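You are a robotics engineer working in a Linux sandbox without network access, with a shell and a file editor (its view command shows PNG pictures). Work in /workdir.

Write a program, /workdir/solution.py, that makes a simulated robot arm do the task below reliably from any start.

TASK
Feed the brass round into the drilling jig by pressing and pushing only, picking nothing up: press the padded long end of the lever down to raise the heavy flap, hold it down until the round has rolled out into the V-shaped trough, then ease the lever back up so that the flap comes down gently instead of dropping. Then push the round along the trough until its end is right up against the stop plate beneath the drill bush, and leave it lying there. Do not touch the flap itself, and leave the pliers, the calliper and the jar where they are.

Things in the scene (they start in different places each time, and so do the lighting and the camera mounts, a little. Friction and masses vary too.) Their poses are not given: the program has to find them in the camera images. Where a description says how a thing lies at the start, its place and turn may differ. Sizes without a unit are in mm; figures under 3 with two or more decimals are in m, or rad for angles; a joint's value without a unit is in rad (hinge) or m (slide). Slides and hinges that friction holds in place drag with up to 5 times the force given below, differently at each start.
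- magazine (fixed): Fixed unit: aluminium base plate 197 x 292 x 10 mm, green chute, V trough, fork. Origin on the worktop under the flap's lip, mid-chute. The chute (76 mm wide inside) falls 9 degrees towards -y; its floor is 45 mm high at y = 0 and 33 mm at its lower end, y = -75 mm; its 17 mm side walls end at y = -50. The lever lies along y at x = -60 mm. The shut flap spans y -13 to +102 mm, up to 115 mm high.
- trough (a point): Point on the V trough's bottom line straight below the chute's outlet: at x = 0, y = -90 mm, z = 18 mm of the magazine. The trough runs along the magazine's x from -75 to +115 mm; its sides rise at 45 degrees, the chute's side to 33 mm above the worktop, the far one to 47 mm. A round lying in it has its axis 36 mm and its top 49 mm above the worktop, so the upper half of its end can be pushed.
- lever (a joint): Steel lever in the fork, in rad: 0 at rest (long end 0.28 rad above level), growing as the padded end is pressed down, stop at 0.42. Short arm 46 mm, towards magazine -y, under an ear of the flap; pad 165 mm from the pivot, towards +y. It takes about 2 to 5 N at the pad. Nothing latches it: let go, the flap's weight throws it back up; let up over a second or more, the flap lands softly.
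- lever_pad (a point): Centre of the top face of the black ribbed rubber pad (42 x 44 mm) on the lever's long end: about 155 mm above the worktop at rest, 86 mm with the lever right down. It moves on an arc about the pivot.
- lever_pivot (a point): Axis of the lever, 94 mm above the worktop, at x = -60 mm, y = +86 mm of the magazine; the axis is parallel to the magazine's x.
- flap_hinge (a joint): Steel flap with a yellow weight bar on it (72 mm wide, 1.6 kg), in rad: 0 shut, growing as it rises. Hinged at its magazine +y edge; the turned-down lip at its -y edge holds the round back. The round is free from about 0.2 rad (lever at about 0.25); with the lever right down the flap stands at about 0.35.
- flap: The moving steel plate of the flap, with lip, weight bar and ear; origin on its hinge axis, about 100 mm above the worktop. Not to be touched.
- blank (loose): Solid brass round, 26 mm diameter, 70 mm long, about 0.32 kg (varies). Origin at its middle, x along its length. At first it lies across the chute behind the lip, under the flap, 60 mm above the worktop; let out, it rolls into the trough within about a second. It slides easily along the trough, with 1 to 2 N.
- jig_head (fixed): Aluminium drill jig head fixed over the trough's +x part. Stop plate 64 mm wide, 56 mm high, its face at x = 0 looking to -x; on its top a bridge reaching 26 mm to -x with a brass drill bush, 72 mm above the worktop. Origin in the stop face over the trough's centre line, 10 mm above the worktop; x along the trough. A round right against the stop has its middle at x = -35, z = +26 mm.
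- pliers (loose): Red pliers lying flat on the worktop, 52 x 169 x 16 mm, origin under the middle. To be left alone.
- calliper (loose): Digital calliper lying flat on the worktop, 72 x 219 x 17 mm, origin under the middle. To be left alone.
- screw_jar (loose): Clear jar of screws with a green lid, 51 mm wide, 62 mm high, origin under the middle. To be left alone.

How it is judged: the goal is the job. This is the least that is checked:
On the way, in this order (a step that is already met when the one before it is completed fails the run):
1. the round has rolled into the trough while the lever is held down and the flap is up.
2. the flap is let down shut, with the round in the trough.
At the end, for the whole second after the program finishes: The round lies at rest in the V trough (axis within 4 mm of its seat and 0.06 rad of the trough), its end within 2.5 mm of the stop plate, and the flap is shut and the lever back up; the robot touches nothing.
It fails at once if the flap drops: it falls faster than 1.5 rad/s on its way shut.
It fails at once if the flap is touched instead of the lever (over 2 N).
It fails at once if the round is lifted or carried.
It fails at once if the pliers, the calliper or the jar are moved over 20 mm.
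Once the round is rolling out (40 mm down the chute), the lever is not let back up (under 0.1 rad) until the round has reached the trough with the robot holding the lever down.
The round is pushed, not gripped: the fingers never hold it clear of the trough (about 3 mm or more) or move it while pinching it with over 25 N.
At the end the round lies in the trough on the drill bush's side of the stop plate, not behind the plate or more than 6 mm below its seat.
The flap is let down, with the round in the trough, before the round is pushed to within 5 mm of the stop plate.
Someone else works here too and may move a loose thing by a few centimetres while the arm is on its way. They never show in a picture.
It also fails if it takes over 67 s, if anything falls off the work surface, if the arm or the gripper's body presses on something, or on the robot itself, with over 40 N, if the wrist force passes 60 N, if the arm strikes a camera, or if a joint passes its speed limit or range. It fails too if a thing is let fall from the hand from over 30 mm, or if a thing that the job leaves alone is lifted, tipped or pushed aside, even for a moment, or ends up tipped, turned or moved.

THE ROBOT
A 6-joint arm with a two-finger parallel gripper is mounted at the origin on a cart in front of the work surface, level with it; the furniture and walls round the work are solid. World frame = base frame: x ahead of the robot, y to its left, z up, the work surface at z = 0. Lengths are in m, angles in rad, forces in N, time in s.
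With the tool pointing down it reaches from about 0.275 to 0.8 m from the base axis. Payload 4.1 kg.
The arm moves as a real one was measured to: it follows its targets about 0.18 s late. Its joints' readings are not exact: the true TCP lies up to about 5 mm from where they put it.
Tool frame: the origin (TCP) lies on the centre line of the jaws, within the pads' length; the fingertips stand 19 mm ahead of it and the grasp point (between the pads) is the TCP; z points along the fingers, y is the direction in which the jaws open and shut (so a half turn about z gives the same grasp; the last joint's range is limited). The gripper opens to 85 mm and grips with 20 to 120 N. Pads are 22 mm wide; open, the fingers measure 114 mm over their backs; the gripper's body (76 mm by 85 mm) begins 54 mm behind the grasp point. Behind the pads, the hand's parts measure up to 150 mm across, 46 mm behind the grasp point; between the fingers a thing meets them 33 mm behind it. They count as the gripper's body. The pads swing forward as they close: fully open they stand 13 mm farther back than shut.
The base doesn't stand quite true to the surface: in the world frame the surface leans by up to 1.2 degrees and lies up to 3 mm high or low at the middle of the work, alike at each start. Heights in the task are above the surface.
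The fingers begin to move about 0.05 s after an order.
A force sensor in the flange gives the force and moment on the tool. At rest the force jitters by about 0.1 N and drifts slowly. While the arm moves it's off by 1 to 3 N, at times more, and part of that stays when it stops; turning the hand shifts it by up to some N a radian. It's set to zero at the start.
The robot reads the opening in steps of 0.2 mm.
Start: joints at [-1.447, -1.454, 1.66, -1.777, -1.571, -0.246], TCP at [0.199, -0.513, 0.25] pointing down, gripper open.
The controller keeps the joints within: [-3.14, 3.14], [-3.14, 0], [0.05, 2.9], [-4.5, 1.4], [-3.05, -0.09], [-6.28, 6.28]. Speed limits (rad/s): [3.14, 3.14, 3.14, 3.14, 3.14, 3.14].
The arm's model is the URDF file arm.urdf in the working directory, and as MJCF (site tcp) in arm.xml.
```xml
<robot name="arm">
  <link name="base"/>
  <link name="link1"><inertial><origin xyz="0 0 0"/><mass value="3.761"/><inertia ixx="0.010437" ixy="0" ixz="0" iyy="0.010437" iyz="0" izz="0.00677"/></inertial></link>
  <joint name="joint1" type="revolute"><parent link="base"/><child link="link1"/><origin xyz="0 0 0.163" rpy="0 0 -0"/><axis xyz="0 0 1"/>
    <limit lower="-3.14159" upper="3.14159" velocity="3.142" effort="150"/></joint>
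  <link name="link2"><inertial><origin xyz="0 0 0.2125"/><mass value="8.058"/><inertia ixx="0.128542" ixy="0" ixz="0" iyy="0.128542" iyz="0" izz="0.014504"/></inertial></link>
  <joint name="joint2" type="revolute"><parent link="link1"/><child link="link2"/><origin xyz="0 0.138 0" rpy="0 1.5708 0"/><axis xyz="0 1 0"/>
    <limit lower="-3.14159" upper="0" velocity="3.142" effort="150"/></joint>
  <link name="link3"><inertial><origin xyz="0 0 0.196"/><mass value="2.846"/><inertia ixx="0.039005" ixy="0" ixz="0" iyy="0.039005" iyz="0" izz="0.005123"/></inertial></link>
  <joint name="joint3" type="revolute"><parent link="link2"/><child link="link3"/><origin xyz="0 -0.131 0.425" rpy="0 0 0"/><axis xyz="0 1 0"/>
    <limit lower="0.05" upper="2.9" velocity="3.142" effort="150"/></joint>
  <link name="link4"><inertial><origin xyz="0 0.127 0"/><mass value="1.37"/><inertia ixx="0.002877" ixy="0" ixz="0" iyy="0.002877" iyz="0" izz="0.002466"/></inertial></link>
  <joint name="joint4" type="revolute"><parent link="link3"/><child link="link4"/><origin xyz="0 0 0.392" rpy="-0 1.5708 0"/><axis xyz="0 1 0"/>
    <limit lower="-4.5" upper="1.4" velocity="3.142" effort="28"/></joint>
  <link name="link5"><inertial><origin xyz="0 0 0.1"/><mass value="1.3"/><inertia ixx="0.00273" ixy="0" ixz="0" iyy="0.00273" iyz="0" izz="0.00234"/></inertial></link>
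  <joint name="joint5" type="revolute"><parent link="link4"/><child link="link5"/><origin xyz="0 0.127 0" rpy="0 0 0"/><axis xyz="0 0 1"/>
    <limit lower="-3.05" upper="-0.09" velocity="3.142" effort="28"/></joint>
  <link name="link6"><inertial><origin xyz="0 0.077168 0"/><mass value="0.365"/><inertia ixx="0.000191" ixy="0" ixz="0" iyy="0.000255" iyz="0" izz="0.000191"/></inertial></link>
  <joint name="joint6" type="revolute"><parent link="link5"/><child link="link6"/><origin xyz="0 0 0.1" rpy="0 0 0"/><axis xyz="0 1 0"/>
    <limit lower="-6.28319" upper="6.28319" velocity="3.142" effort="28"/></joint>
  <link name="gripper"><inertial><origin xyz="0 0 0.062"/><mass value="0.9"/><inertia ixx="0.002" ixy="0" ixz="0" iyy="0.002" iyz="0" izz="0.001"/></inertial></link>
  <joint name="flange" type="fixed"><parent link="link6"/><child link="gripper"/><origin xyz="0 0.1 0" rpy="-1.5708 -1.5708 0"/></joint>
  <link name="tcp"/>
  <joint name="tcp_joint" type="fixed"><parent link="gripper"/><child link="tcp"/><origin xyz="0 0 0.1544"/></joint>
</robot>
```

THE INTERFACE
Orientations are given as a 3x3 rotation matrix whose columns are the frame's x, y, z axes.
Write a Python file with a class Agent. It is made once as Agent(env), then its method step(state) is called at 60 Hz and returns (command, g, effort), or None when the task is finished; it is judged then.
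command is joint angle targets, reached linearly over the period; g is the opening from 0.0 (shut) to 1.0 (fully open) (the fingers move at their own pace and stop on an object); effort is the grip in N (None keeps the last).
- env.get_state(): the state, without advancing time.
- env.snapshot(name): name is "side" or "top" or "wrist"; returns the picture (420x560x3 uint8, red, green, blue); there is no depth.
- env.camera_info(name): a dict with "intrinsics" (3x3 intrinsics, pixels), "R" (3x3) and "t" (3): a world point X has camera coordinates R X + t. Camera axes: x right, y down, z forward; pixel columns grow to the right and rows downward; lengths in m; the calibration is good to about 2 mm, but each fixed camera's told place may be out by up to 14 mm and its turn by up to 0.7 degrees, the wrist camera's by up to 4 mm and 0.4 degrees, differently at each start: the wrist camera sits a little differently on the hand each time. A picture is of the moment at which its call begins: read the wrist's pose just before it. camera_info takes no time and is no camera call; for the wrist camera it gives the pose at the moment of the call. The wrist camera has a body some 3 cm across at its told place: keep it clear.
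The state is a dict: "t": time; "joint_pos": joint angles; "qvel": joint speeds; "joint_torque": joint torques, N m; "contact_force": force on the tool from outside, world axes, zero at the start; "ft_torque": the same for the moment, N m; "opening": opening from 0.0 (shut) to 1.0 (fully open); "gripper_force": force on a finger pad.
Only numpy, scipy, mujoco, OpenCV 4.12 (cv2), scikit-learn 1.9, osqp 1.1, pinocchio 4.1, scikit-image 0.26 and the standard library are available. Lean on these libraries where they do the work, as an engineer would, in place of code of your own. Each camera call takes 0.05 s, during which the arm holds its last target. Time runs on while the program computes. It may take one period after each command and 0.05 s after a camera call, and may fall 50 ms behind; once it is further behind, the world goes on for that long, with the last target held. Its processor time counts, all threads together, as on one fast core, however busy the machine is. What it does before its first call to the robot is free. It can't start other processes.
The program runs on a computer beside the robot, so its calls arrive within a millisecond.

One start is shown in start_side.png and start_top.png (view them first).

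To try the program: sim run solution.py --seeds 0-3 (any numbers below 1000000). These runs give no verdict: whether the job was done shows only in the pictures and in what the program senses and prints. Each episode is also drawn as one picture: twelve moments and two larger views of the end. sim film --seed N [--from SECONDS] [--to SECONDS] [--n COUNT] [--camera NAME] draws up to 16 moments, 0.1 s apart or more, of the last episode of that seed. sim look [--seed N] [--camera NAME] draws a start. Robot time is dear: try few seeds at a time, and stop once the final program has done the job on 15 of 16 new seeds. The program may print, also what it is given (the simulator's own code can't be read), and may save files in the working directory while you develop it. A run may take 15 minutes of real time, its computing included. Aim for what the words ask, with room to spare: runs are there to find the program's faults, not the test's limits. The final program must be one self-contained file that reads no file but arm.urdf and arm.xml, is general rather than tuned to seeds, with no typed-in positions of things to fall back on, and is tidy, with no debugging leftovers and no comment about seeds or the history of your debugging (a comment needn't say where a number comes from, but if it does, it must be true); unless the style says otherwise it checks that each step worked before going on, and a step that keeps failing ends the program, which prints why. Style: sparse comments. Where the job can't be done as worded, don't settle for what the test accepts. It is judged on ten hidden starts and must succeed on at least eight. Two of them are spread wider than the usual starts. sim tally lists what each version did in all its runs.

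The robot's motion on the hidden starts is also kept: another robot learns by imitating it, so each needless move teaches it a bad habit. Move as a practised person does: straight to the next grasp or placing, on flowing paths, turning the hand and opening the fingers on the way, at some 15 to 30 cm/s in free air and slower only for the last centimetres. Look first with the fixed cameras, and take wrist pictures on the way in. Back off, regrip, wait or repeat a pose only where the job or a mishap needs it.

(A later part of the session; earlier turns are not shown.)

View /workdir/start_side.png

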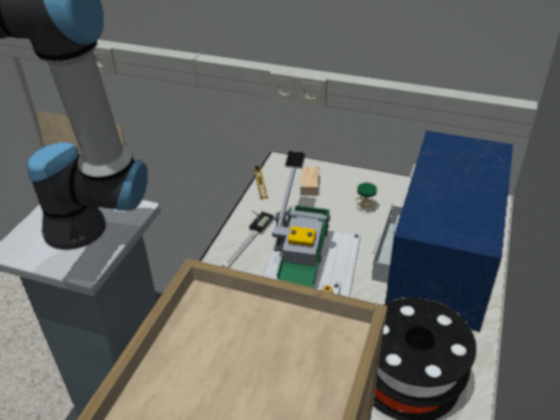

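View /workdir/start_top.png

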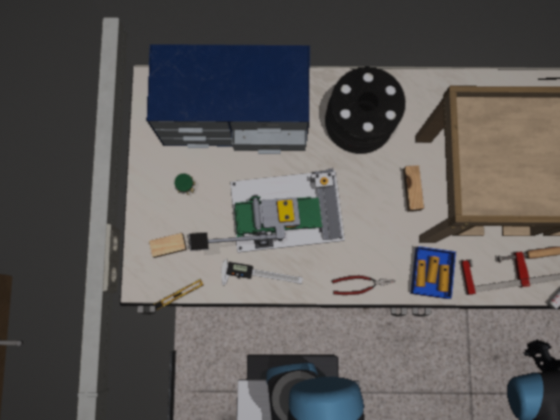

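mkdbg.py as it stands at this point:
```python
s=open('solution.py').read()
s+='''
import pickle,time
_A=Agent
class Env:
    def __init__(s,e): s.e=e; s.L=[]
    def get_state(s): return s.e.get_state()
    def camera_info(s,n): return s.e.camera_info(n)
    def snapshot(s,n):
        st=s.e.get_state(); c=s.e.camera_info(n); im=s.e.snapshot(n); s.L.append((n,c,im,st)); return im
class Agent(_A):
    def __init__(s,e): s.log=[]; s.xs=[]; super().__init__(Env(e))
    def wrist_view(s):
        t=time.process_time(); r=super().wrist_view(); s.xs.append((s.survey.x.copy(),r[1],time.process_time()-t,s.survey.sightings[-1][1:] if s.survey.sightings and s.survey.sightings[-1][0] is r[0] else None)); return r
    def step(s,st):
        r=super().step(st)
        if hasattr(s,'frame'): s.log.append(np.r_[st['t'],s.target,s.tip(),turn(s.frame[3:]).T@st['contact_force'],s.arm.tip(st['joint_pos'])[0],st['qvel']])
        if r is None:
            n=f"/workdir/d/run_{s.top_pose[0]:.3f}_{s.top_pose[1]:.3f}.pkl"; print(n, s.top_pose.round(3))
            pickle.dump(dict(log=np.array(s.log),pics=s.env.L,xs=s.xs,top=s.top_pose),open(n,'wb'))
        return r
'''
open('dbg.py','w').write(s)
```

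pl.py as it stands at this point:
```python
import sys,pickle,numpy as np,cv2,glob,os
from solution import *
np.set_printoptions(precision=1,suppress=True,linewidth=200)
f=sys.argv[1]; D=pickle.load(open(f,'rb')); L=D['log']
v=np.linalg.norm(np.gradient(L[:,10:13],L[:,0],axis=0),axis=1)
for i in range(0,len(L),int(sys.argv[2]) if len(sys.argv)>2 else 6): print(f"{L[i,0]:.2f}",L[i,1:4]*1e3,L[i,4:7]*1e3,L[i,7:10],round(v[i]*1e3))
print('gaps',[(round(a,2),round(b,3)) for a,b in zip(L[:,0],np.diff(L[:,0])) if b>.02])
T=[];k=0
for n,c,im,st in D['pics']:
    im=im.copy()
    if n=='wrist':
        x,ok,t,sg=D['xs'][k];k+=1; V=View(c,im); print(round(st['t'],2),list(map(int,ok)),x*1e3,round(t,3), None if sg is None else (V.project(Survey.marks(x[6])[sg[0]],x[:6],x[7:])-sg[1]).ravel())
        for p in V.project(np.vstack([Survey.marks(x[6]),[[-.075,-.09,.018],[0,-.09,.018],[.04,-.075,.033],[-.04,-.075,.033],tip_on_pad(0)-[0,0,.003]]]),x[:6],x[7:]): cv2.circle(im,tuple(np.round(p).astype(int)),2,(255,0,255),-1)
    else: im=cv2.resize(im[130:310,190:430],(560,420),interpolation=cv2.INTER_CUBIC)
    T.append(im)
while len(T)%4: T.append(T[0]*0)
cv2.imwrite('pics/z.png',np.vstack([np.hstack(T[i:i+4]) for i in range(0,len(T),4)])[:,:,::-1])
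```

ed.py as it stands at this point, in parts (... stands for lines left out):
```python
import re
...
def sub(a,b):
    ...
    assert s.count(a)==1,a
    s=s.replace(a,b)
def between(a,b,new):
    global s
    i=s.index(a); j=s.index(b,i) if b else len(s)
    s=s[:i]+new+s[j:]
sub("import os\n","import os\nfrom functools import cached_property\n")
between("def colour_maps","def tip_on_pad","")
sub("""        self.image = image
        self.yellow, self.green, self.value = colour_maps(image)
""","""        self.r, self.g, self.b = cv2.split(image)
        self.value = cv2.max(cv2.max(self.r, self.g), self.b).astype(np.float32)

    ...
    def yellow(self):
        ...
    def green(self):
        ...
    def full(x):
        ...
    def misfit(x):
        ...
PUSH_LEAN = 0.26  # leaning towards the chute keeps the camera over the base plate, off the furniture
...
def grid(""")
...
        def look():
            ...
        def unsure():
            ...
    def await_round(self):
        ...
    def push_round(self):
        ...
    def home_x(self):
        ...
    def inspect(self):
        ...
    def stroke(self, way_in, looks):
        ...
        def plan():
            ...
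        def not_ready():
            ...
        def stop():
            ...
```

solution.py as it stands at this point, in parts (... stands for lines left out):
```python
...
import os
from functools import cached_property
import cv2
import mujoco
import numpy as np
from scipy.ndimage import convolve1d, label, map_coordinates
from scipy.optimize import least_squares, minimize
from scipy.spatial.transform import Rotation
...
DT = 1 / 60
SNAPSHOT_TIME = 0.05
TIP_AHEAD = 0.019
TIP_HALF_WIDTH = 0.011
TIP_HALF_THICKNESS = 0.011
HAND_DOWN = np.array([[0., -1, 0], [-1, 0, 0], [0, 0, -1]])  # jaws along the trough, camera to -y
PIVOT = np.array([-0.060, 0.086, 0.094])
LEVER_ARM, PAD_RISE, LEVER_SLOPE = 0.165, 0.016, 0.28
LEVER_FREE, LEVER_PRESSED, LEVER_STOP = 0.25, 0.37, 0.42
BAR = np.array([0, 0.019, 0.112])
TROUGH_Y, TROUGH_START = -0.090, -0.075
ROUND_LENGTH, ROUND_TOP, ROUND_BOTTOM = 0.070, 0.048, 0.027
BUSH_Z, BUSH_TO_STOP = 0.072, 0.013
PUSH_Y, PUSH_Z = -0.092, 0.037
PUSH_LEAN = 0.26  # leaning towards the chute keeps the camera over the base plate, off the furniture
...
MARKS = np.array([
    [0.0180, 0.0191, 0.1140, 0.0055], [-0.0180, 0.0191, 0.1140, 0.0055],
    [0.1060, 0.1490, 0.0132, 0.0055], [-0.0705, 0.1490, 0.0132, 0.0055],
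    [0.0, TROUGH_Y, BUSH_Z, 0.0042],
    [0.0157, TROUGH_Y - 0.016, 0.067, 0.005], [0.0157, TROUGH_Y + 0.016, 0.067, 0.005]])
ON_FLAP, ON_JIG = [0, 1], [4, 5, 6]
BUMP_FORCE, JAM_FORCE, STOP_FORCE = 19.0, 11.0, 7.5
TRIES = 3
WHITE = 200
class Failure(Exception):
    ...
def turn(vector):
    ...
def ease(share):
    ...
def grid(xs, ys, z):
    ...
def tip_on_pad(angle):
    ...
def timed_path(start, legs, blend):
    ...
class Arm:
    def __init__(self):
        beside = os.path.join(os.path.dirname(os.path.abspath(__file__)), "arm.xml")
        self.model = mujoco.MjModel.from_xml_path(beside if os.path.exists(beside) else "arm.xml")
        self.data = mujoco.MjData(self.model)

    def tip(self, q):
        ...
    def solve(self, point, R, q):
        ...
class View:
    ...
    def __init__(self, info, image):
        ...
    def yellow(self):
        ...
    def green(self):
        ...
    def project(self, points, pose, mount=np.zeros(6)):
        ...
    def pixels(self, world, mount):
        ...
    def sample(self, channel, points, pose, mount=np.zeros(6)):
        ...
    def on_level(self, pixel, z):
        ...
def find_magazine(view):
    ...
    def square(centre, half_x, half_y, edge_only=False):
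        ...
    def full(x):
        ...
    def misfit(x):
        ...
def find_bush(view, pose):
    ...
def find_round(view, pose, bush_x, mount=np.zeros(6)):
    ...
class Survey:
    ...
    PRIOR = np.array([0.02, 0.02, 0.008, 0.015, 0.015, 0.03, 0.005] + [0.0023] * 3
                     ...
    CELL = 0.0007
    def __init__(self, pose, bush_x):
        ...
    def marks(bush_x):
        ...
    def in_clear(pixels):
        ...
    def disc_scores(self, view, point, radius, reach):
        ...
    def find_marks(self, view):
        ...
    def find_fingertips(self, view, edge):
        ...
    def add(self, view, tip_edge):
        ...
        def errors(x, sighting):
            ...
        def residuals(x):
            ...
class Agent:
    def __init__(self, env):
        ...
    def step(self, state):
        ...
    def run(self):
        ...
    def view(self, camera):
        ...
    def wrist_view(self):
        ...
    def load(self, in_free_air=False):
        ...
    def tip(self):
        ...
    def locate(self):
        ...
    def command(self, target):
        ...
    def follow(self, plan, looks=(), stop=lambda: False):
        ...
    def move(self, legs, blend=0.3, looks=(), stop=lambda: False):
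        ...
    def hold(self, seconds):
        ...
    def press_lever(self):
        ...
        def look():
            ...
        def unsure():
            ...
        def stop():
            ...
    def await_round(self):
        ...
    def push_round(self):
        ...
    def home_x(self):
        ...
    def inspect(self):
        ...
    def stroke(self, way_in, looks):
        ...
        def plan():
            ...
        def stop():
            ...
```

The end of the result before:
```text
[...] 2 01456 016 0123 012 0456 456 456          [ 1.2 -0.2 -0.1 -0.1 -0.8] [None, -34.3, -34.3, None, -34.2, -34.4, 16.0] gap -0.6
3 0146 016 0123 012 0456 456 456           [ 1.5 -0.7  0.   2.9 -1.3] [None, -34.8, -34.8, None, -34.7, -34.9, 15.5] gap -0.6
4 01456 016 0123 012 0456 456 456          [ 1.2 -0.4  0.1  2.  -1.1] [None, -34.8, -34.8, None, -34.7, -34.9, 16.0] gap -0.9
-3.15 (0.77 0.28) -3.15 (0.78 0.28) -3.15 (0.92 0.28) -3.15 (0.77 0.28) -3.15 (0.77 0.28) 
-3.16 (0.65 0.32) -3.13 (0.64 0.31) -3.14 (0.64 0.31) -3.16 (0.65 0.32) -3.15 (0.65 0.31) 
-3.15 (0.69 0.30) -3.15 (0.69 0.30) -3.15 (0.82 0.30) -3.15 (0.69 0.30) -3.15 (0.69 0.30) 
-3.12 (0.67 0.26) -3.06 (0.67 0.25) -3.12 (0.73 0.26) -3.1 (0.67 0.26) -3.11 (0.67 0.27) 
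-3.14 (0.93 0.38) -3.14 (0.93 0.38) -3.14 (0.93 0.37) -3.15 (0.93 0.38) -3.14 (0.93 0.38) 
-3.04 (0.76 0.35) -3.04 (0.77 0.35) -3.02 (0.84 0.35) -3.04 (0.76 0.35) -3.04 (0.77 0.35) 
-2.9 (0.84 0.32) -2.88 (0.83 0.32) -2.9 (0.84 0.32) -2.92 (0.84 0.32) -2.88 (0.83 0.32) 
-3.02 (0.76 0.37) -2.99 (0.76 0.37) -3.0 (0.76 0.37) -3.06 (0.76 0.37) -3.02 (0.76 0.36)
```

```bash
cd /workdir; sed -i '/print("DBG"/d' solution.py; python3 mkdbg.py; sed -i 's#/d/run_#/d/flt_#' dbg.py
cp dbg.py f1.py; cat >> f1.py <<'E'
_fr=find_round
def find_round(v,*a): return None if v.eye[2]>1 else _fr(v,*a)
_st=Agent.stroke
def stroke(s,w,l):
    global JAM_FORCE
    JAM_FORCE=1.9 if w else 11
    r=yield from _st(s,w,l); print('stroke',r,s.tip(),s.state['t']); return r
Agent.stroke=stroke
E
cp dbg.py f2.py; cat >> f2.py <<'E'
_fr=find_round; off=[.03]
def find_round(v,*a):
    r=_fr(v,*a); return r and r+(off[0] if v.eye[2]<1 else 0)
_st=Agent.stroke
def stroke(s,w,l):
    r=yield from _st(s,w,l); off[0]=0; print('stroke',r,s.tip(),s.state['t']); return r
Agent.stroke=stroke
E
sim run f1.py --seeds 7; sim run f2.py --seeds 8; sed -n '/^class Agent/,$p' solution.py
```

```text
seed 7: ran (18.62 s)
  peaks (forces smoothed over 0.04 s; joint_speed as a share of its limit): {'wrist_N': 13.85, 'joint_speed': 0.3}
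  printed:
    stroke True [-0.04080727 -0.09199331  0.03715717] 13.4
    stroke True [-0.00377089 -0.09199228  0.03681248] 16.4333
    The round lies against the stop and the flap is shut.
    /workdir/d/flt_0.602_0.077.pkl [ 0.602  0.077  0.     0.     0.    -0.091]
seed 7 drawn, picture: /workdir/pics/film_18_7.png
1 run
seed 8: ran (14.88 s)
  peaks (forces smoothed over 0.04 s; joint_speed as a share of its limit): {'wrist_N': 43.76, 'joint_speed': 0.26}
  printed:
    stroke True [-0.02952757 -0.0921568   0.04669218] 9.2333
    stroke True [ 0.01032444 -0.09204247  0.03681207] 12.7
    The round lies against the stop and the flap is shut.
    /workdir/d/flt_0.610_-0.024.pkl [ 0.61  -0.024  0.     0.     0.     0.098]
seed 8 drawn, picture: /workdir/pics/film_19_8.png
1 run
class Agent:
    def __init__(self, env):
        self.env = env
        self.arm = Arm()
        self.state = env.get_state()
        self.q = np.array(self.state["joint_pos"], float)
        self.forces, self.force_zero = [], np.zeros(3)
        self.lean = 0.0
        self.round_x = -ROUND_LENGTH / 2
        self.round_seen = self.flap_seen_shut = False
        self.job = self.run()

    def step(self, state):
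        self.state = state
        self.forces = self.forces[-2:] + [np.asarray(state["contact_force"])]
        try:
            q = next(self.job)
        except StopIteration:
            return None
        except Failure as failure:
            print("Giving up:", failure)
            return None
        return q, 0.0, 40.0

    def run(self):
        self.locate()
        yield from self.press_lever()
        yield from self.await_round()
        yield from self.push_round()
        print("The round lies against the stop and the flap is shut.")

    # Sensing

    def view(self, camera):
        return View(self.env.camera_info(camera), self.env.snapshot(camera))

    def wrist_view(self):
        tip, R = self.arm.tip(self.env.get_state()["joint_pos"])
        view = self.view("wrist")
        return view, self.survey.add(view, tip + TIP_HALF_WIDTH * R[:, 0])

    def load(self, in_free_air=False):
        """Force on the hand. In free air the sensor's wandering zero is followed."""
        change = np.mean(self.forces, axis=0) - self.force_zero
        if in_free_air:
            self.force_zero += 0.1 * change
        return np.linalg.norm(change)

    def tip(self):
        """Where the fingertips really are; `self.target` is where they are sent."""
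        return turn(self.frame[3:]).T @ (self.arm.tip(self.state["joint_pos"])[0] - self.frame[:3])

    def locate(self):
        for _ in range(TRIES):
            view = self.view("top")
            self.top_pose = find_magazine(view)
            bush_x = None if self.top_pose is None else find_bush(view, self.top_pose)
            if bush_x is not None:
                break
        else:
            raise Failure("the magazine and its drill bush are not to be seen from above")
        self.survey = Survey(self.top_pose, bush_x)
        self.frame = self.top_pose.copy()
        self.frame_ahead = self.frame.copy()
        self.target = self.tip()
        hand = turn(self.frame[3:]) @ HAND_DOWN
        self.hand_offset = Rotation.from_matrix(self.arm.tip(self.q)[1] @ hand.T).as_rotvec()
        self.start_time = self.env.get_state()["t"]

    # Moving

    def command(self, target):
        """Joint targets for a fingertip place. New estimates and the hand's turn are eased in."""
        self.frame_ahead += 0.15 * (self.survey.pose - self.frame_ahead)
        self.frame += 0.15 * (self.frame_ahead - self.frame)
        self.target = np.array(target, float)
        R = turn(self.frame[3:])
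        left = 1 - ease((self.state["t"] - self.start_time) / 1.6)
        lean = self.lean * ease((0.2 - self.target[1]) / 0.27)
        hand = turn(left * self.hand_offset) @ R @ turn([-lean, 0, 0]) @ HAND_DOWN
        self.q = self.arm.solve(self.frame[:3] + R @ self.target, hand, self.q)
        return self.q

    def follow(self, plan, looks=(), stop=lambda: False):
        """Run along the path that `plan` returns; True if `stop` cut it short.

        Each look is (when, action): once `when` holds for the target, the action takes a picture
        and the path is planned afresh.
        """
        looks = list(looks)
        path = plan()
        index, held = 0, round(SNAPSHOT_TIME / DT)
        offset = np.zeros(3)
        while index < len(path) - 1:
            if stop():
                return True
            index += 1
            offset *= 0.88
            if looks and looks[0][0](path[index]):
                # The target is held during the picture, so it is sent half that time ahead.
                yield self.command(path[min(index + held // 2, len(path) - 1)] + offset)
                looks.pop(0)[1]()
                old, path = path, plan()
                index = min(index + held, len(old) - 2, len(path) - 2)
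                offset += old[index] - path[index]
            else:
                yield self.command(path[index] + offset)
        return False

    def move(self, legs, blend=0.3, looks=(), stop=lambda: False):
        path = timed_path(self.target, legs, blend)
        return (yield from self.follow(lambda: path, looks, stop))

    def hold(self, seconds):
        for _ in range(round(seconds / DT)):
            yield self.command(self.target)

    # The job

    def press_lever(self):
        over_pad = tip_on_pad(0) + [0, -0.004, 0.028]
        legs = [([-0.115, 0.06, 0.215], 0.29), (over_pad + [-0.005, -0.03, 0.012], 0.25), (over_pad, 0.16)]
        legs += [(tip_on_pad(angle), 0.07) for angle in np.linspace(0, LEVER_PRESSED, 8)]
        confirmed = []

        def look():
            confirmed.extend(self.wrist_view()[1])

        def unsure():
            return self.target[1] > 0.21 and len(confirmed) < 4

        def stop():
            return self.load(in_free_air=self.tip()[2] > over_pad[2] - 0.015) > BUMP_FORCE or unsure()

        looks = [(lambda p, y=y: p[1] > y, look) for y in (0.05, 0.12, 0.18)]
        if not (yield from self.move(legs, 0.5, looks, stop)):
            return
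        if unsure():
            raise Failure("the wrist camera does not find the magazine where the top camera does")
        self.target = self.tip() + [0, 0, 0.002]
        if self.target[2] > tip_on_pad(LEVER_FREE)[2]:
            yield from self.move([(self.target + [0, 0, 0.07], 0.04)])
            raise Failure("the hand was blocked before the lever was down")

    def await_round(self):
        """Hold the lever until the top camera shows the round settled in the trough.

        If it does not come, the lever goes down to its stop. If it still does not show, the arm
        may be hiding it, and the wrist camera decides on the way there.
        """
        for deeper in (False, True):
            if deeper and (yield from self.move([(tip_on_pad(LEVER_STOP), 0.015)],
                                                stop=lambda: self.load() > BUMP_FORCE)):
                self.target = self.tip() + [0, 0, 0.001]
            last = None
            for _ in range(7):
                yield from self.hold(0.15)
                seen = find_round(self.view("top"), self.top_pose, self.survey.bush_x)
                if seen is not None and last is not None and abs(seen - last) < 0.003:
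                    self.round_x = seen
                    return
                last = seen

    def push_round(self):
        """Ease the lever up, come down behind the round and push it against the stop."""
        self.lean = PUSH_LEAN
        arc = [tip_on_pad(angle) for angle in np.linspace(LEVER_PRESSED, 0, 8)]
        way_in = [(point, 0.045) for point in arc[:-1] if point[2] > self.target[2] + 0.001]
        way_in += [(arc[-1] + [0, 0, 0.006], 0.045), (arc[-1] + [0, -0.01, 0.03], 0.14),
                   ([-0.055, -0.02, 0.165], 0.26)]
        looks = [(lambda p: p[1] < 0.06, self.inspect), (lambda p: p[1] < -0.02, self.inspect),
                 (lambda p: p[2] < 0.11, self.inspect)]
        for _ in range(TRIES):
            blocked = yield from self.stroke(way_in, looks)
            reached = self.tip()
            self.target = reached
            yield from self.move([(reached + [-0.008, 0, 0.002], 0.06), (reached + [-0.018, 0, 0.07], 0.18)])
            if not self.flap_seen_shut:
                raise Failure("the flap has not come down")
            self.round_seen = False
            self.inspect()
            felt = blocked and reached[2] < PUSH_Z + 0.004 and abs(reached[0] - self.home_x()) < 0.008
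            gap = self.home_x() + TIP_HALF_THICKNESS - self.round_x
            if felt and (gap < 0.003 or not self.round_seen):
                return
            way_in, looks = [], []
        raise Failure("the round will not go up to the stop" if self.round_seen
                      else "the round is not in the trough")

    def home_x(self):
        """The fingertips' x with the round against the stop."""
        return self.survey.bush_x + BUSH_TO_STOP - ROUND_LENGTH - TIP_HALF_THICKNESS

    def inspect(self):
        view, marks = self.wrist_view()
        self.flap_seen_shut |= any(mark in ON_FLAP for mark in marks)
        seen = find_round(view, self.survey.pose, self.survey.bush_x, self.survey.mount)
        if seen is not None:
            self.round_x, self.round_seen = seen, True

    def stroke(self, way_in, looks):
        """Go down behind the round and push; True if something stopped the fingertips."""
        start = self.target

        def plan():
            behind, home = self.round_x - TIP_HALF_THICKNESS - 0.013, self.home_x()
            legs = [(behind, 0.11, 0.22), (behind, 0.06, 0.15), (behind, PUSH_Z, 0.07),
                    (home - 0.006, PUSH_Z, 0.06), (home + 0.010, PUSH_Z, 0.012)]
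            return timed_path(start, way_in + [([x, PUSH_Y, z], speed) for x, z, speed in legs], 0.4)

        def stop():
            x, y, z = self.tip()
            if y > 0.2:
                return False
            if z > 0.058:
                unsure = self.target[2] < 0.09 and not (self.round_seen and self.flap_seen_shut)
                return self.load(in_free_air=True) > BUMP_FORCE or unsure
            return self.load() > (STOP_FORCE if x > self.home_x() - 0.006 else JAM_FORCE)

        return (yield from self.follow(plan, looks, stop))
```

```bash
cd /workdir; cat > ed5.py <<'E'
exec(open('ed.py').read().split('sub("import os')[0])
sub("import os\n","")
between("        beside =","        self.data = mujoco",'        self.model = mujoco.MjModel.from_xml_path("arm.xml")\n')
sub("(behind, 0.06, 0.15), (behind, PUSH_Z, 0.07)","(behind, 0.065, 0.16), (behind, PUSH_Z, 0.06)")
sub("""        print("The round lies against the stop and the flap is shut.")
""","")
sub("""            if felt and (gap < 0.003 or not self.round_seen):
""","""            if felt and (gap < 0.0025 or not self.round_seen):
                sight = f"the gap measures {gap * 1000:.1f} mm" if self.round_seen else "it is out of sight"
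                print(f"Done: the flap is shut, the round was felt to meet the stop and {sight}.")
""")
sub("Where the fingertips really are;","Where the joints put the fingertips;")
open('solution.py','w').write(s)
E
python3 ed5.py; sim run solution.py --seeds 100-107
```

```text
seed 100: ran (19.78 s)
  peaks (forces smoothed over 0.04 s; joint_speed as a share of its limit): {'wrist_N': 15.36, 'joint_speed': 0.32}
  printed:
    Done: the flap is shut, the round was felt to meet the stop and the gap measures -1.5 mm.
seed 101: ran (12.82 s)
  peaks (forces smoothed over 0.04 s; joint_speed as a share of its limit): {'wrist_N': 13.69, 'joint_speed': 0.27}
  printed:
    Done: the flap is shut, the round was felt to meet the stop and the gap measures -0.1 mm.
seed 102: ran (12.95 s)
  peaks (forces smoothed over 0.04 s; joint_speed as a share of its limit): {'wrist_N': 16.19, 'joint_speed': 0.3}
  printed:
    Done: the flap is shut, the round was felt to meet the stop and the gap measures 0.1 mm.
seed 103: ran (12.8 s)
  peaks (forces smoothed over 0.04 s; joint_speed as a share of its limit): {'wrist_N': 12.52, 'joint_speed': 0.25}
  printed:
    Done: the flap is shut, the round was felt to meet the stop and the gap measures -0.6 mm.
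seed 104: ran (12.88 s)
  peaks (forces smoothed over 0.04 s; joint_speed as a share of its limit): {'wrist_N': 14.64, 'joint_speed': 0.31}
  printed:
    Done: the flap is shut, the round was felt to meet the stop and the gap measures -0.5 mm.
seed 105: ran (13.33 s)
  peaks (forces smoothed over 0.04 s; joint_speed as a share of its limit): {'wrist_N': 13.28, 'joint_speed': 0.28}
  printed:
    Done: the flap is shut, the round was felt to meet the stop and the gap measures -1.0 mm.
seed 106: ran (12.82 s)
  peaks (forces smoothed over 0.04 s; joint_speed as a share of its limit): {'wrist_N': 12.67, 'joint_speed': 0.28}
  printed:
    Done: the flap is shut, the round was felt to meet the stop and the gap measures -0.9 mm.
seed 107: ran (13.15 s)
  peaks (forces smoothed over 0.04 s; joint_speed as a share of its limit): {'wrist_N': 13.8, 'joint_speed': 0.26}
  printed:
    Done: the flap is shut, the round was felt to meet the stop and the gap measures -0.9 mm.
seed 100 drawn, picture: /workdir/pics/film_27_100.png
seed 101 drawn, picture: /workdir/pics/film_27_101.png
seed 102 drawn, picture: /workdir/pics/film_27_102.png
seed 103 drawn, picture: /workdir/pics/film_27_103.png
seed 104 drawn, picture: /workdir/pics/film_27_104.png
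seed 105 drawn, picture: /workdir/pics/film_27_105.png
seed 106 drawn, picture: /workdir/pics/film_27_106.png
seed 107 drawn, picture: /workdir/pics/film_27_107.png
8 run
```

View /workdir/pics/film_27_100.png

```bash
cd /workdir; python3 mkdbg.py; sim run dbg.py --seeds 100 | tee o.txt; python3 pl.py $(grep -o '/workdir/d/run[^ ]*' o.txt) 12
```

View /workdir/pics/z.png

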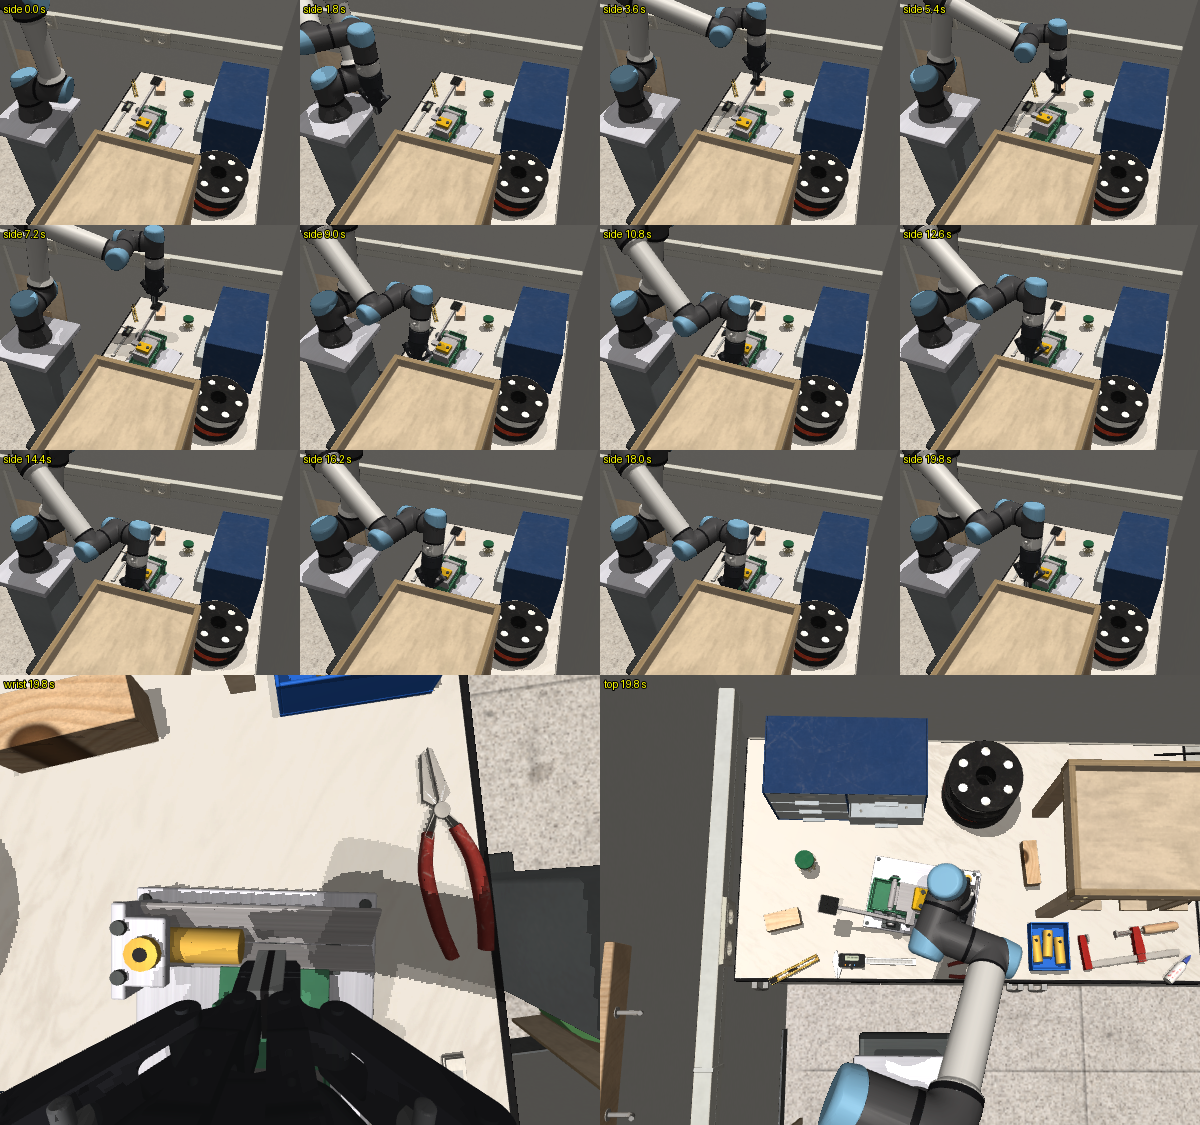

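```text
seed 100: ran (19.78 s)
  peaks (forces smoothed over 0.04 s; joint_speed as a share of its limit): {'wrist_N': 15.36, 'joint_speed': 0.32}
  printed:
    Done: the flap is shut, the round was felt to meet the stop and the gap measures -1.5 mm.
    /workdir/d/run_0.534_-0.050.pkl [ 0.534 -0.05   0.     0.     0.    -0.171]
seed 100 drawn, picture: /workdir/pics/film_28_100.png
1 run
0.00 [-251.5 -512.5  231.3] [-251.5 -512.5  231.3] [0. 0. 0.] 0
0.25 [-250.  -506.1  231.1] [-251.5 -512.2  231.3] [-0.3 -0.2 -0.1] 8
0.45 [-240.3 -465.3  230. ] [-248.8 -500.9  230.9] [-1.1 -1.1  0.9] 133
0.65 [-226.9 -409.1  228.4] [-238.7 -460.4  230. ] [ 0.1 -0.3  1.5] 261
0.85 [-213.4 -352.7  226.8] [-225.4 -406.3  228.7] [-0.4 -0.5 -0.5] 286
1.05 [-200.  -296.3  225.1] [-211.9 -350.2  227. ] [-0.5  0.  -0.5] 289
1.25 [-186.5 -239.9  223.5] [-198.3 -293.8  225.4] [-1.3  1.1  0.2] 289
1.45 [-173.1 -183.5  221.9] [-184.8 -237.5  223.6] [-2.9 -1.3 -0.4] 289
1.65 [-159.6 -127.1  220.3] [-171.3 -181.2  222. ] [-2.3 -0.6 -0.4] 289
1.85 [-146.2  -70.7  218.7] [-157.9 -124.9  220.3] [-3.1 -0.2 -1.3] 289
2.05 [-132.7  -14.3  217.1] [-144.5  -68.7  218.7] [-0.7 -0.5  1.2] 289
2.25 [-119.1   41.5  215.3] [-131.   -12.5  217.2] [-2.3 -0.6  0.8] 288
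2.50 [-100.   103.8  209.9] [-115.6   45.3  216.1] [-2.3 -0.8  0. ] 301
2.75 [-79.9 162.6 203.2] [-95.8 109.2 210.5] [-2.8 -1.5  0.4] 288
3.00 [-64.2 214.3 193.9] [-75.1 171.9 201.9] [-2.2  0.1  1.3] 250
3.20 [-60.3 234.8 181.8] [-64.  212.4 192.2] [-1.9  0.6  1.3] 166
3.40 [-60.  238.8 168.1] [-60.5 232.5 180.5] [-1.5  0.4  1.1] 82
3.60 [-60.  241.6 154.4] [-60.  238.4 167.3] [-2.5 -0.5  1.6] 69
3.80 [-60.  245.4 141. ] [-59.8 242.  154.1] [-4.1  1.   6.3] 67
4.00 [-60.  248.5 127.3] [-59.9 246.  140.9] [-4.6  3.2  6.7] 70
4.20 [-60.  250.5 113.5] [-59.9 249.  127.2] [-4.3  4.4  6.3] 70
4.40 [-60.  251.6 100.8] [-60.  251.1 113.4] [-4.9  4.1  6.6] 69
4.60 [-60.  251.8  96.2] [-59.9 251.9 101.8] [-4.2  2.8  5.3] 41
4.80 [-60.  251.8  96.1] [-59.9 252.   97.3] [-3.4  1.5  6.5] 8
5.05 [-60.  251.8  96.1] [-59.9 252.   96.6] [-4.1  1.1  6.2] 1
5.30 [-60.  251.7  97.4] [-59.9 252.   96.6] [-3.8  1.   5.5] 1
5.50 [-60.  251.4 105.1] [-59.9 251.9  98.7] [-2.7  1.7  2.7] 26
5.70 [-60.  250.5 114. ] [-59.9 251.5 106. ] [-1.9  1.7  2.7] 42
5.90 [-60.  249.3 123. ] [-59.8 250.7 114.7] [-0.9  1.5  1.9] 45
6.10 [-60.  247.7 131.8] [-59.8 249.4 123.6] [-1.2  1.   2.7] 45
6.30 [-60.  245.6 140.6] [-59.7 247.6 132.5] [-1.5  0.2  2.6] 45
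6.50 [-60.  243.3 149.3] [-59.7 245.4 141.2] [-0.8 -0.3  2.5] 45
6.70 [-60.  241.4 158.1] [-59.7 243.1 149.9] [-0.3 -1.9  1.6] 44
6.90 [-60.  236.3 172.7] [-59.9 240.9 159. ] [-2.8  0.5 -0.6] 55
7.10 [-59.6 209.3 185.5] [-59.9 233.6 174.1] [-1.6  0.9 -0.8] 113
7.30 [-58.6 158.7 181.5] [-59.  203.7 183.3] [-1.9 -0.2  1. ] 214
7.50 [-57.5 106.9 176.7] [-57.8 155.7 181.1] [-1.6  0.6  0.3] 254
7.70 [-56.2  42.2 170.8] [-56.8 104.5 176.4] [-2.6 -0.7  0.3] 260
7.95 [-55.4  -8.4 164.5] [-55.1  42.2 169.4] [-1.7  0.7  2.3] 270
8.20 [-54.7 -56.7 137. ] [-53.9 -16.3 154.2] [-1.7 -0.   1.3] 233
8.40 [-54.  -88.  107.1] [-53.4 -54.9 130.9] [-1.5  0.1  1.2] 217
8.65 [-55.  -92.   71.9] [-53.9 -87.7 102.1] [-2.7  0.3  0.9] 164
8.85 [-55.2 -92.   55. ] [-54.9 -92.2  73.8] [-2.4 -1.1  0.1] 123
9.05 [-55.1 -92.   43.1] [-55.2 -92.2  55.7] [-2.5  0.1  1.9] 72
9.25 [-49.1 -92.   37.1] [-54.5 -92.   43.5] [-2.5  0.5  1.6] 50
9.45 [-37.3 -92.   37. ] [-47.8 -92.   38. ] [-2.9  0.2  1.8] 51
9.65 [-25.3 -92.   37. ] [-36.7 -92.   37.1] [-3.9 -0.2  0.8] 57
9.85 [-13.3 -92.   37. ] [-24.8 -92.   37. ] [-3.6 -0.1  0.7] 60
10.05 [ -1.3 -92.   37. ] [-12.9 -92.   36.9] [-3.8  0.2  1.2] 60
10.25 [  7.9 -92.   37. ] [ -1. -92.  37.] [-3.5  0.2  0.8] 55
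10.45 [ 10.8 -92.   37. ] [  7.1 -92.   37. ] [-3.4 -0.   1.9] 25
10.65 [ 13.2 -92.   37. ] [ 10.7 -92.   36.9] [-3.4  0.4  1.4] 14
10.85 [ 15.6 -92.   37. ] [ 13.2 -92.   36.9] [-3.5  0.4  1. ] 12
11.05 [ 18. -92.  37.] [ 15.6 -92.   36.9] [-3.6  0.6  1.5] 12
11.25 [ 20.4 -92.   37. ] [ 18.1 -92.   36.9] [-3.4  0.2  0.9] 12
11.45 [ 22.8 -92.   37. ] [ 20.5 -92.   36.9] [-3.1  0.5  1. ] 12
11.65 [ 21.5 -92.   36.8] [ 21.8 -92.   36.7] [-15.3   0.9   5.8] 2
11.85 [ 14.5 -92.   42. ] [ 20.7 -92.   37.1] [-2.4  0.4  0.6] 21
12.05 [  8.5 -92.   73.7] [ 14.1 -92.   46.5] [-2.1  0.4 -0.4] 112
12.25 [  4.  -92.  103.9] [  8.6 -92.   75.9] [-3.   0.3  0.8] 166
12.50 [  3.6 -92.  106.8] [  4.2 -92.4 103.4] [-2.3  0.3  1. ] 39
12.70 [  3.8 -92.  101. ] [  2.7 -93.7 106.8] [-2.1  0.   1.1] 11
12.90 [  3.8 -92.   73.5] [  3.5 -92.9  97.3] [-3.1 -0.4  1.4] 101
13.10 [  3.8 -92.   55.8] [  3.8 -92.3  73.3] [-1.9 -0.9  1.9] 112
13.30 [  3.9 -92.   43.8] [  3.8 -92.1  56. ] [-2.5  0.3  1.3] 68
13.50 [  6.  -92.   37.2] [  4.2 -92.   43.9] [-2.2  0.5  1.4] 49
13.70 [  8.6 -92.   37. ] [  6.2 -92.   38.1] [-2.3  0.3  1.8] 17
13.90 [ 11. -92.  37.] [  8.7 -92.   37.1] [-2.2  0.2  1.3] 12
14.10 [ 13.4 -92.   37. ] [ 11.1 -92.   37. ] [-2.1  0.3  1.3] 12
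14.30 [ 15.8 -92.   37. ] [ 13.5 -92.   37. ] [-3.1 -0.3  1.3] 12
14.50 [ 18.2 -92.   37. ] [ 15.9 -92.   37.1] [-3.3 -0.4  2.3] 12
14.70 [ 20.5 -92.   37. ] [ 18.3 -92.   37.1] [-3.4  0.4  2.8] 12
14.90 [ 17.5 -92.   37.3] [ 18.9 -92.1  36.9] [-12.9   1.    8.2] 3
15.10 [  9.3 -92.   50.6] [ 16.  -92.   38.2] [-2.3  0.1 -0. ] 41
15.30 [  3.9 -92.   85.7] [  9.3 -92.   55.1] [-2.3 -0.   0. ] 144
15.50 [  0.8 -92.  106.7] [  4.2 -92.1  86.7] [-1.6  0.6  1.1] 150
15.75 [  0.6 -92.  106.9] [  0.9 -92.2 106. ] [-2.2  0.3  1.2] 18
15.95 [ -0.8 -92.   93.3] [  0.1 -92.3 106.5] [-2.2  0.1  1.7] 32
16.15 [ -0.9 -92.   65.9] [ -0.5 -92.1  90. ] [-2.4 -0.3  2. ] 125
16.35 [ -0.9 -92.   51.8] [ -0.8 -92.   66.6] [-1.8  0.7  1.6] 93
16.55 [ -0.2 -92.   40.5] [ -0.8 -92.   51.7] [-1.7  0.3  1.8] 64
16.75 [  4.9 -92.   37. ] [  0.6 -92.   41.1] [-2.1 -0.2  1.1] 40
16.95 [  7.7 -92.   37. ] [  4.8 -92.   37.5] [-2.7  0.4  1.9] 19
17.15 [ 10.1 -92.   37. ] [  7.7 -92.   37. ] [-2.9  0.2  1.5] 13
17.35 [ 12.5 -92.   37. ] [ 10.2 -92.   37. ] [-2.6 -0.1  1.3] 12
17.55 [ 14.9 -92.   37. ] [ 12.4 -92.   36.9] [-6.5  0.2  2.4] 8
17.75 [ 10.9 -92.   37.2] [ 12.8 -92.1  36.7] [-10.9   0.4   5.9] 5
17.95 [  2.7 -92.   53.1] [  9.4 -92.   38.4] [-2.  -0.2  1. ] 48
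18.15 [ -2.5 -92.   88.5] [  2.8 -92.   57.3] [-1.4  0.8 -0.2] 150
18.35 [ -5.2 -92.  106.7] [ -2.1 -92.1  88.9] [-1.8 -0.9  2. ] 141
gaps [(np.float64(0.0), np.float64(0.067)), (np.float64(2.3), np.float64(0.067)), (np.float64(2.6), np.float64(0.067)), (np.float64(2.85), np.float64(0.067)), (np.float64(4.87), np.float64(0.067)), (np.float64(5.07), np.float64(0.067)), (np.float64(7.7), np.float64(0.067)), (np.float64(8.03), np.float64(0.067)), (np.float64(8.42), np.float64(0.067)), (np.float64(12.42), np.float64(0.067)), (np.float64(15.6), np.float64(0.067))]
2.3 [0, 1, 4, 5, 6] [ 539.1  -31.2   -4.5    1.9    5.6 -183.7   79.1   -1.     3.4   -0.2   -1.9   -0.     2. ] 0.04 [-0.3  0.1  0.3 -0.2  0.4  0.  -0.4 -0.2 -0.   0.2]
2.6 [0, 1, 2, 4, 6] [ 539.3  -30.1   -5.7   -8.5   14.1 -170.7   80.2   -0.7    3.7    0.    -1.8   -0.2   15.9] 0.042 [-0.3  0.  -0.1  0.1 -0.2  0.4 -0.1 -0.1 -0.2 -0.2]
2.85 [0, 1, 2, 3] [ 538.3  -29.1   -4.2    0.4   16.8 -167.4   81.1   -0.7    3.7   -0.1   -1.8    0.    18.9] 0.043 [-0.3  0.1  0.   0.2 -0.1 -0.3 -0.1 -0.4]
7.7 [2] [ 534.8  -33.9   -2.1   -4.2   22.8 -182.2   82.3   -1.3    2.2    2.6  -12.6    0.3    3.5] 0.05 [-0.   6.5 -0.4  6.6  0.3  3.8]
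8.03 [0, 4, 5, 6] [ 533.5  -40.5    7.9  -13.7   20.5 -185.4   83.3   -2.7    1.7   11.2  -24.1    5.8    5.2] 0.06 [0.7 0.5 0.3 0.8 0.5 0.8 0.3 0.8]
8.42 [4, 5, 6] [ 534.5  -36.8    2.3   -8.3   16.2 -180.6   81.9   -1.9    2.4    4.7  -12.8    4.     5. ] 0.051 [ 0.3 -0.5 -0.2 -0.8  0.   0.2]
12.42 [4, 5, 6] [ 537.   -33.4    1.4   -5.4    7.6 -166.7   79.5   -1.6    4.     1.4   -1.6    5.5   21.8] 0.118 [ 0.8 -1.4  0.3 -2.   0.3 -0.5]
15.6 [4, 5, 6] [ 537.5  -32.6   -0.4   -2.3    6.4 -159.5   78.6   -0.9    4.2   -0.3    0.7    2.2   27. ] 0.074 [ 0.7 -0.7 -0.1 -1.4  0.1  0.2]
18.43 [4, 5, 6] [ 537.5  -32.7   -1.4    1.     6.3 -148.8   77.6   -0.6    4.2   -1.5    1.7    1.    29. ] 0.074 [ 0.5 -0.7 -0.5 -1.1  0.1  0.4]
```

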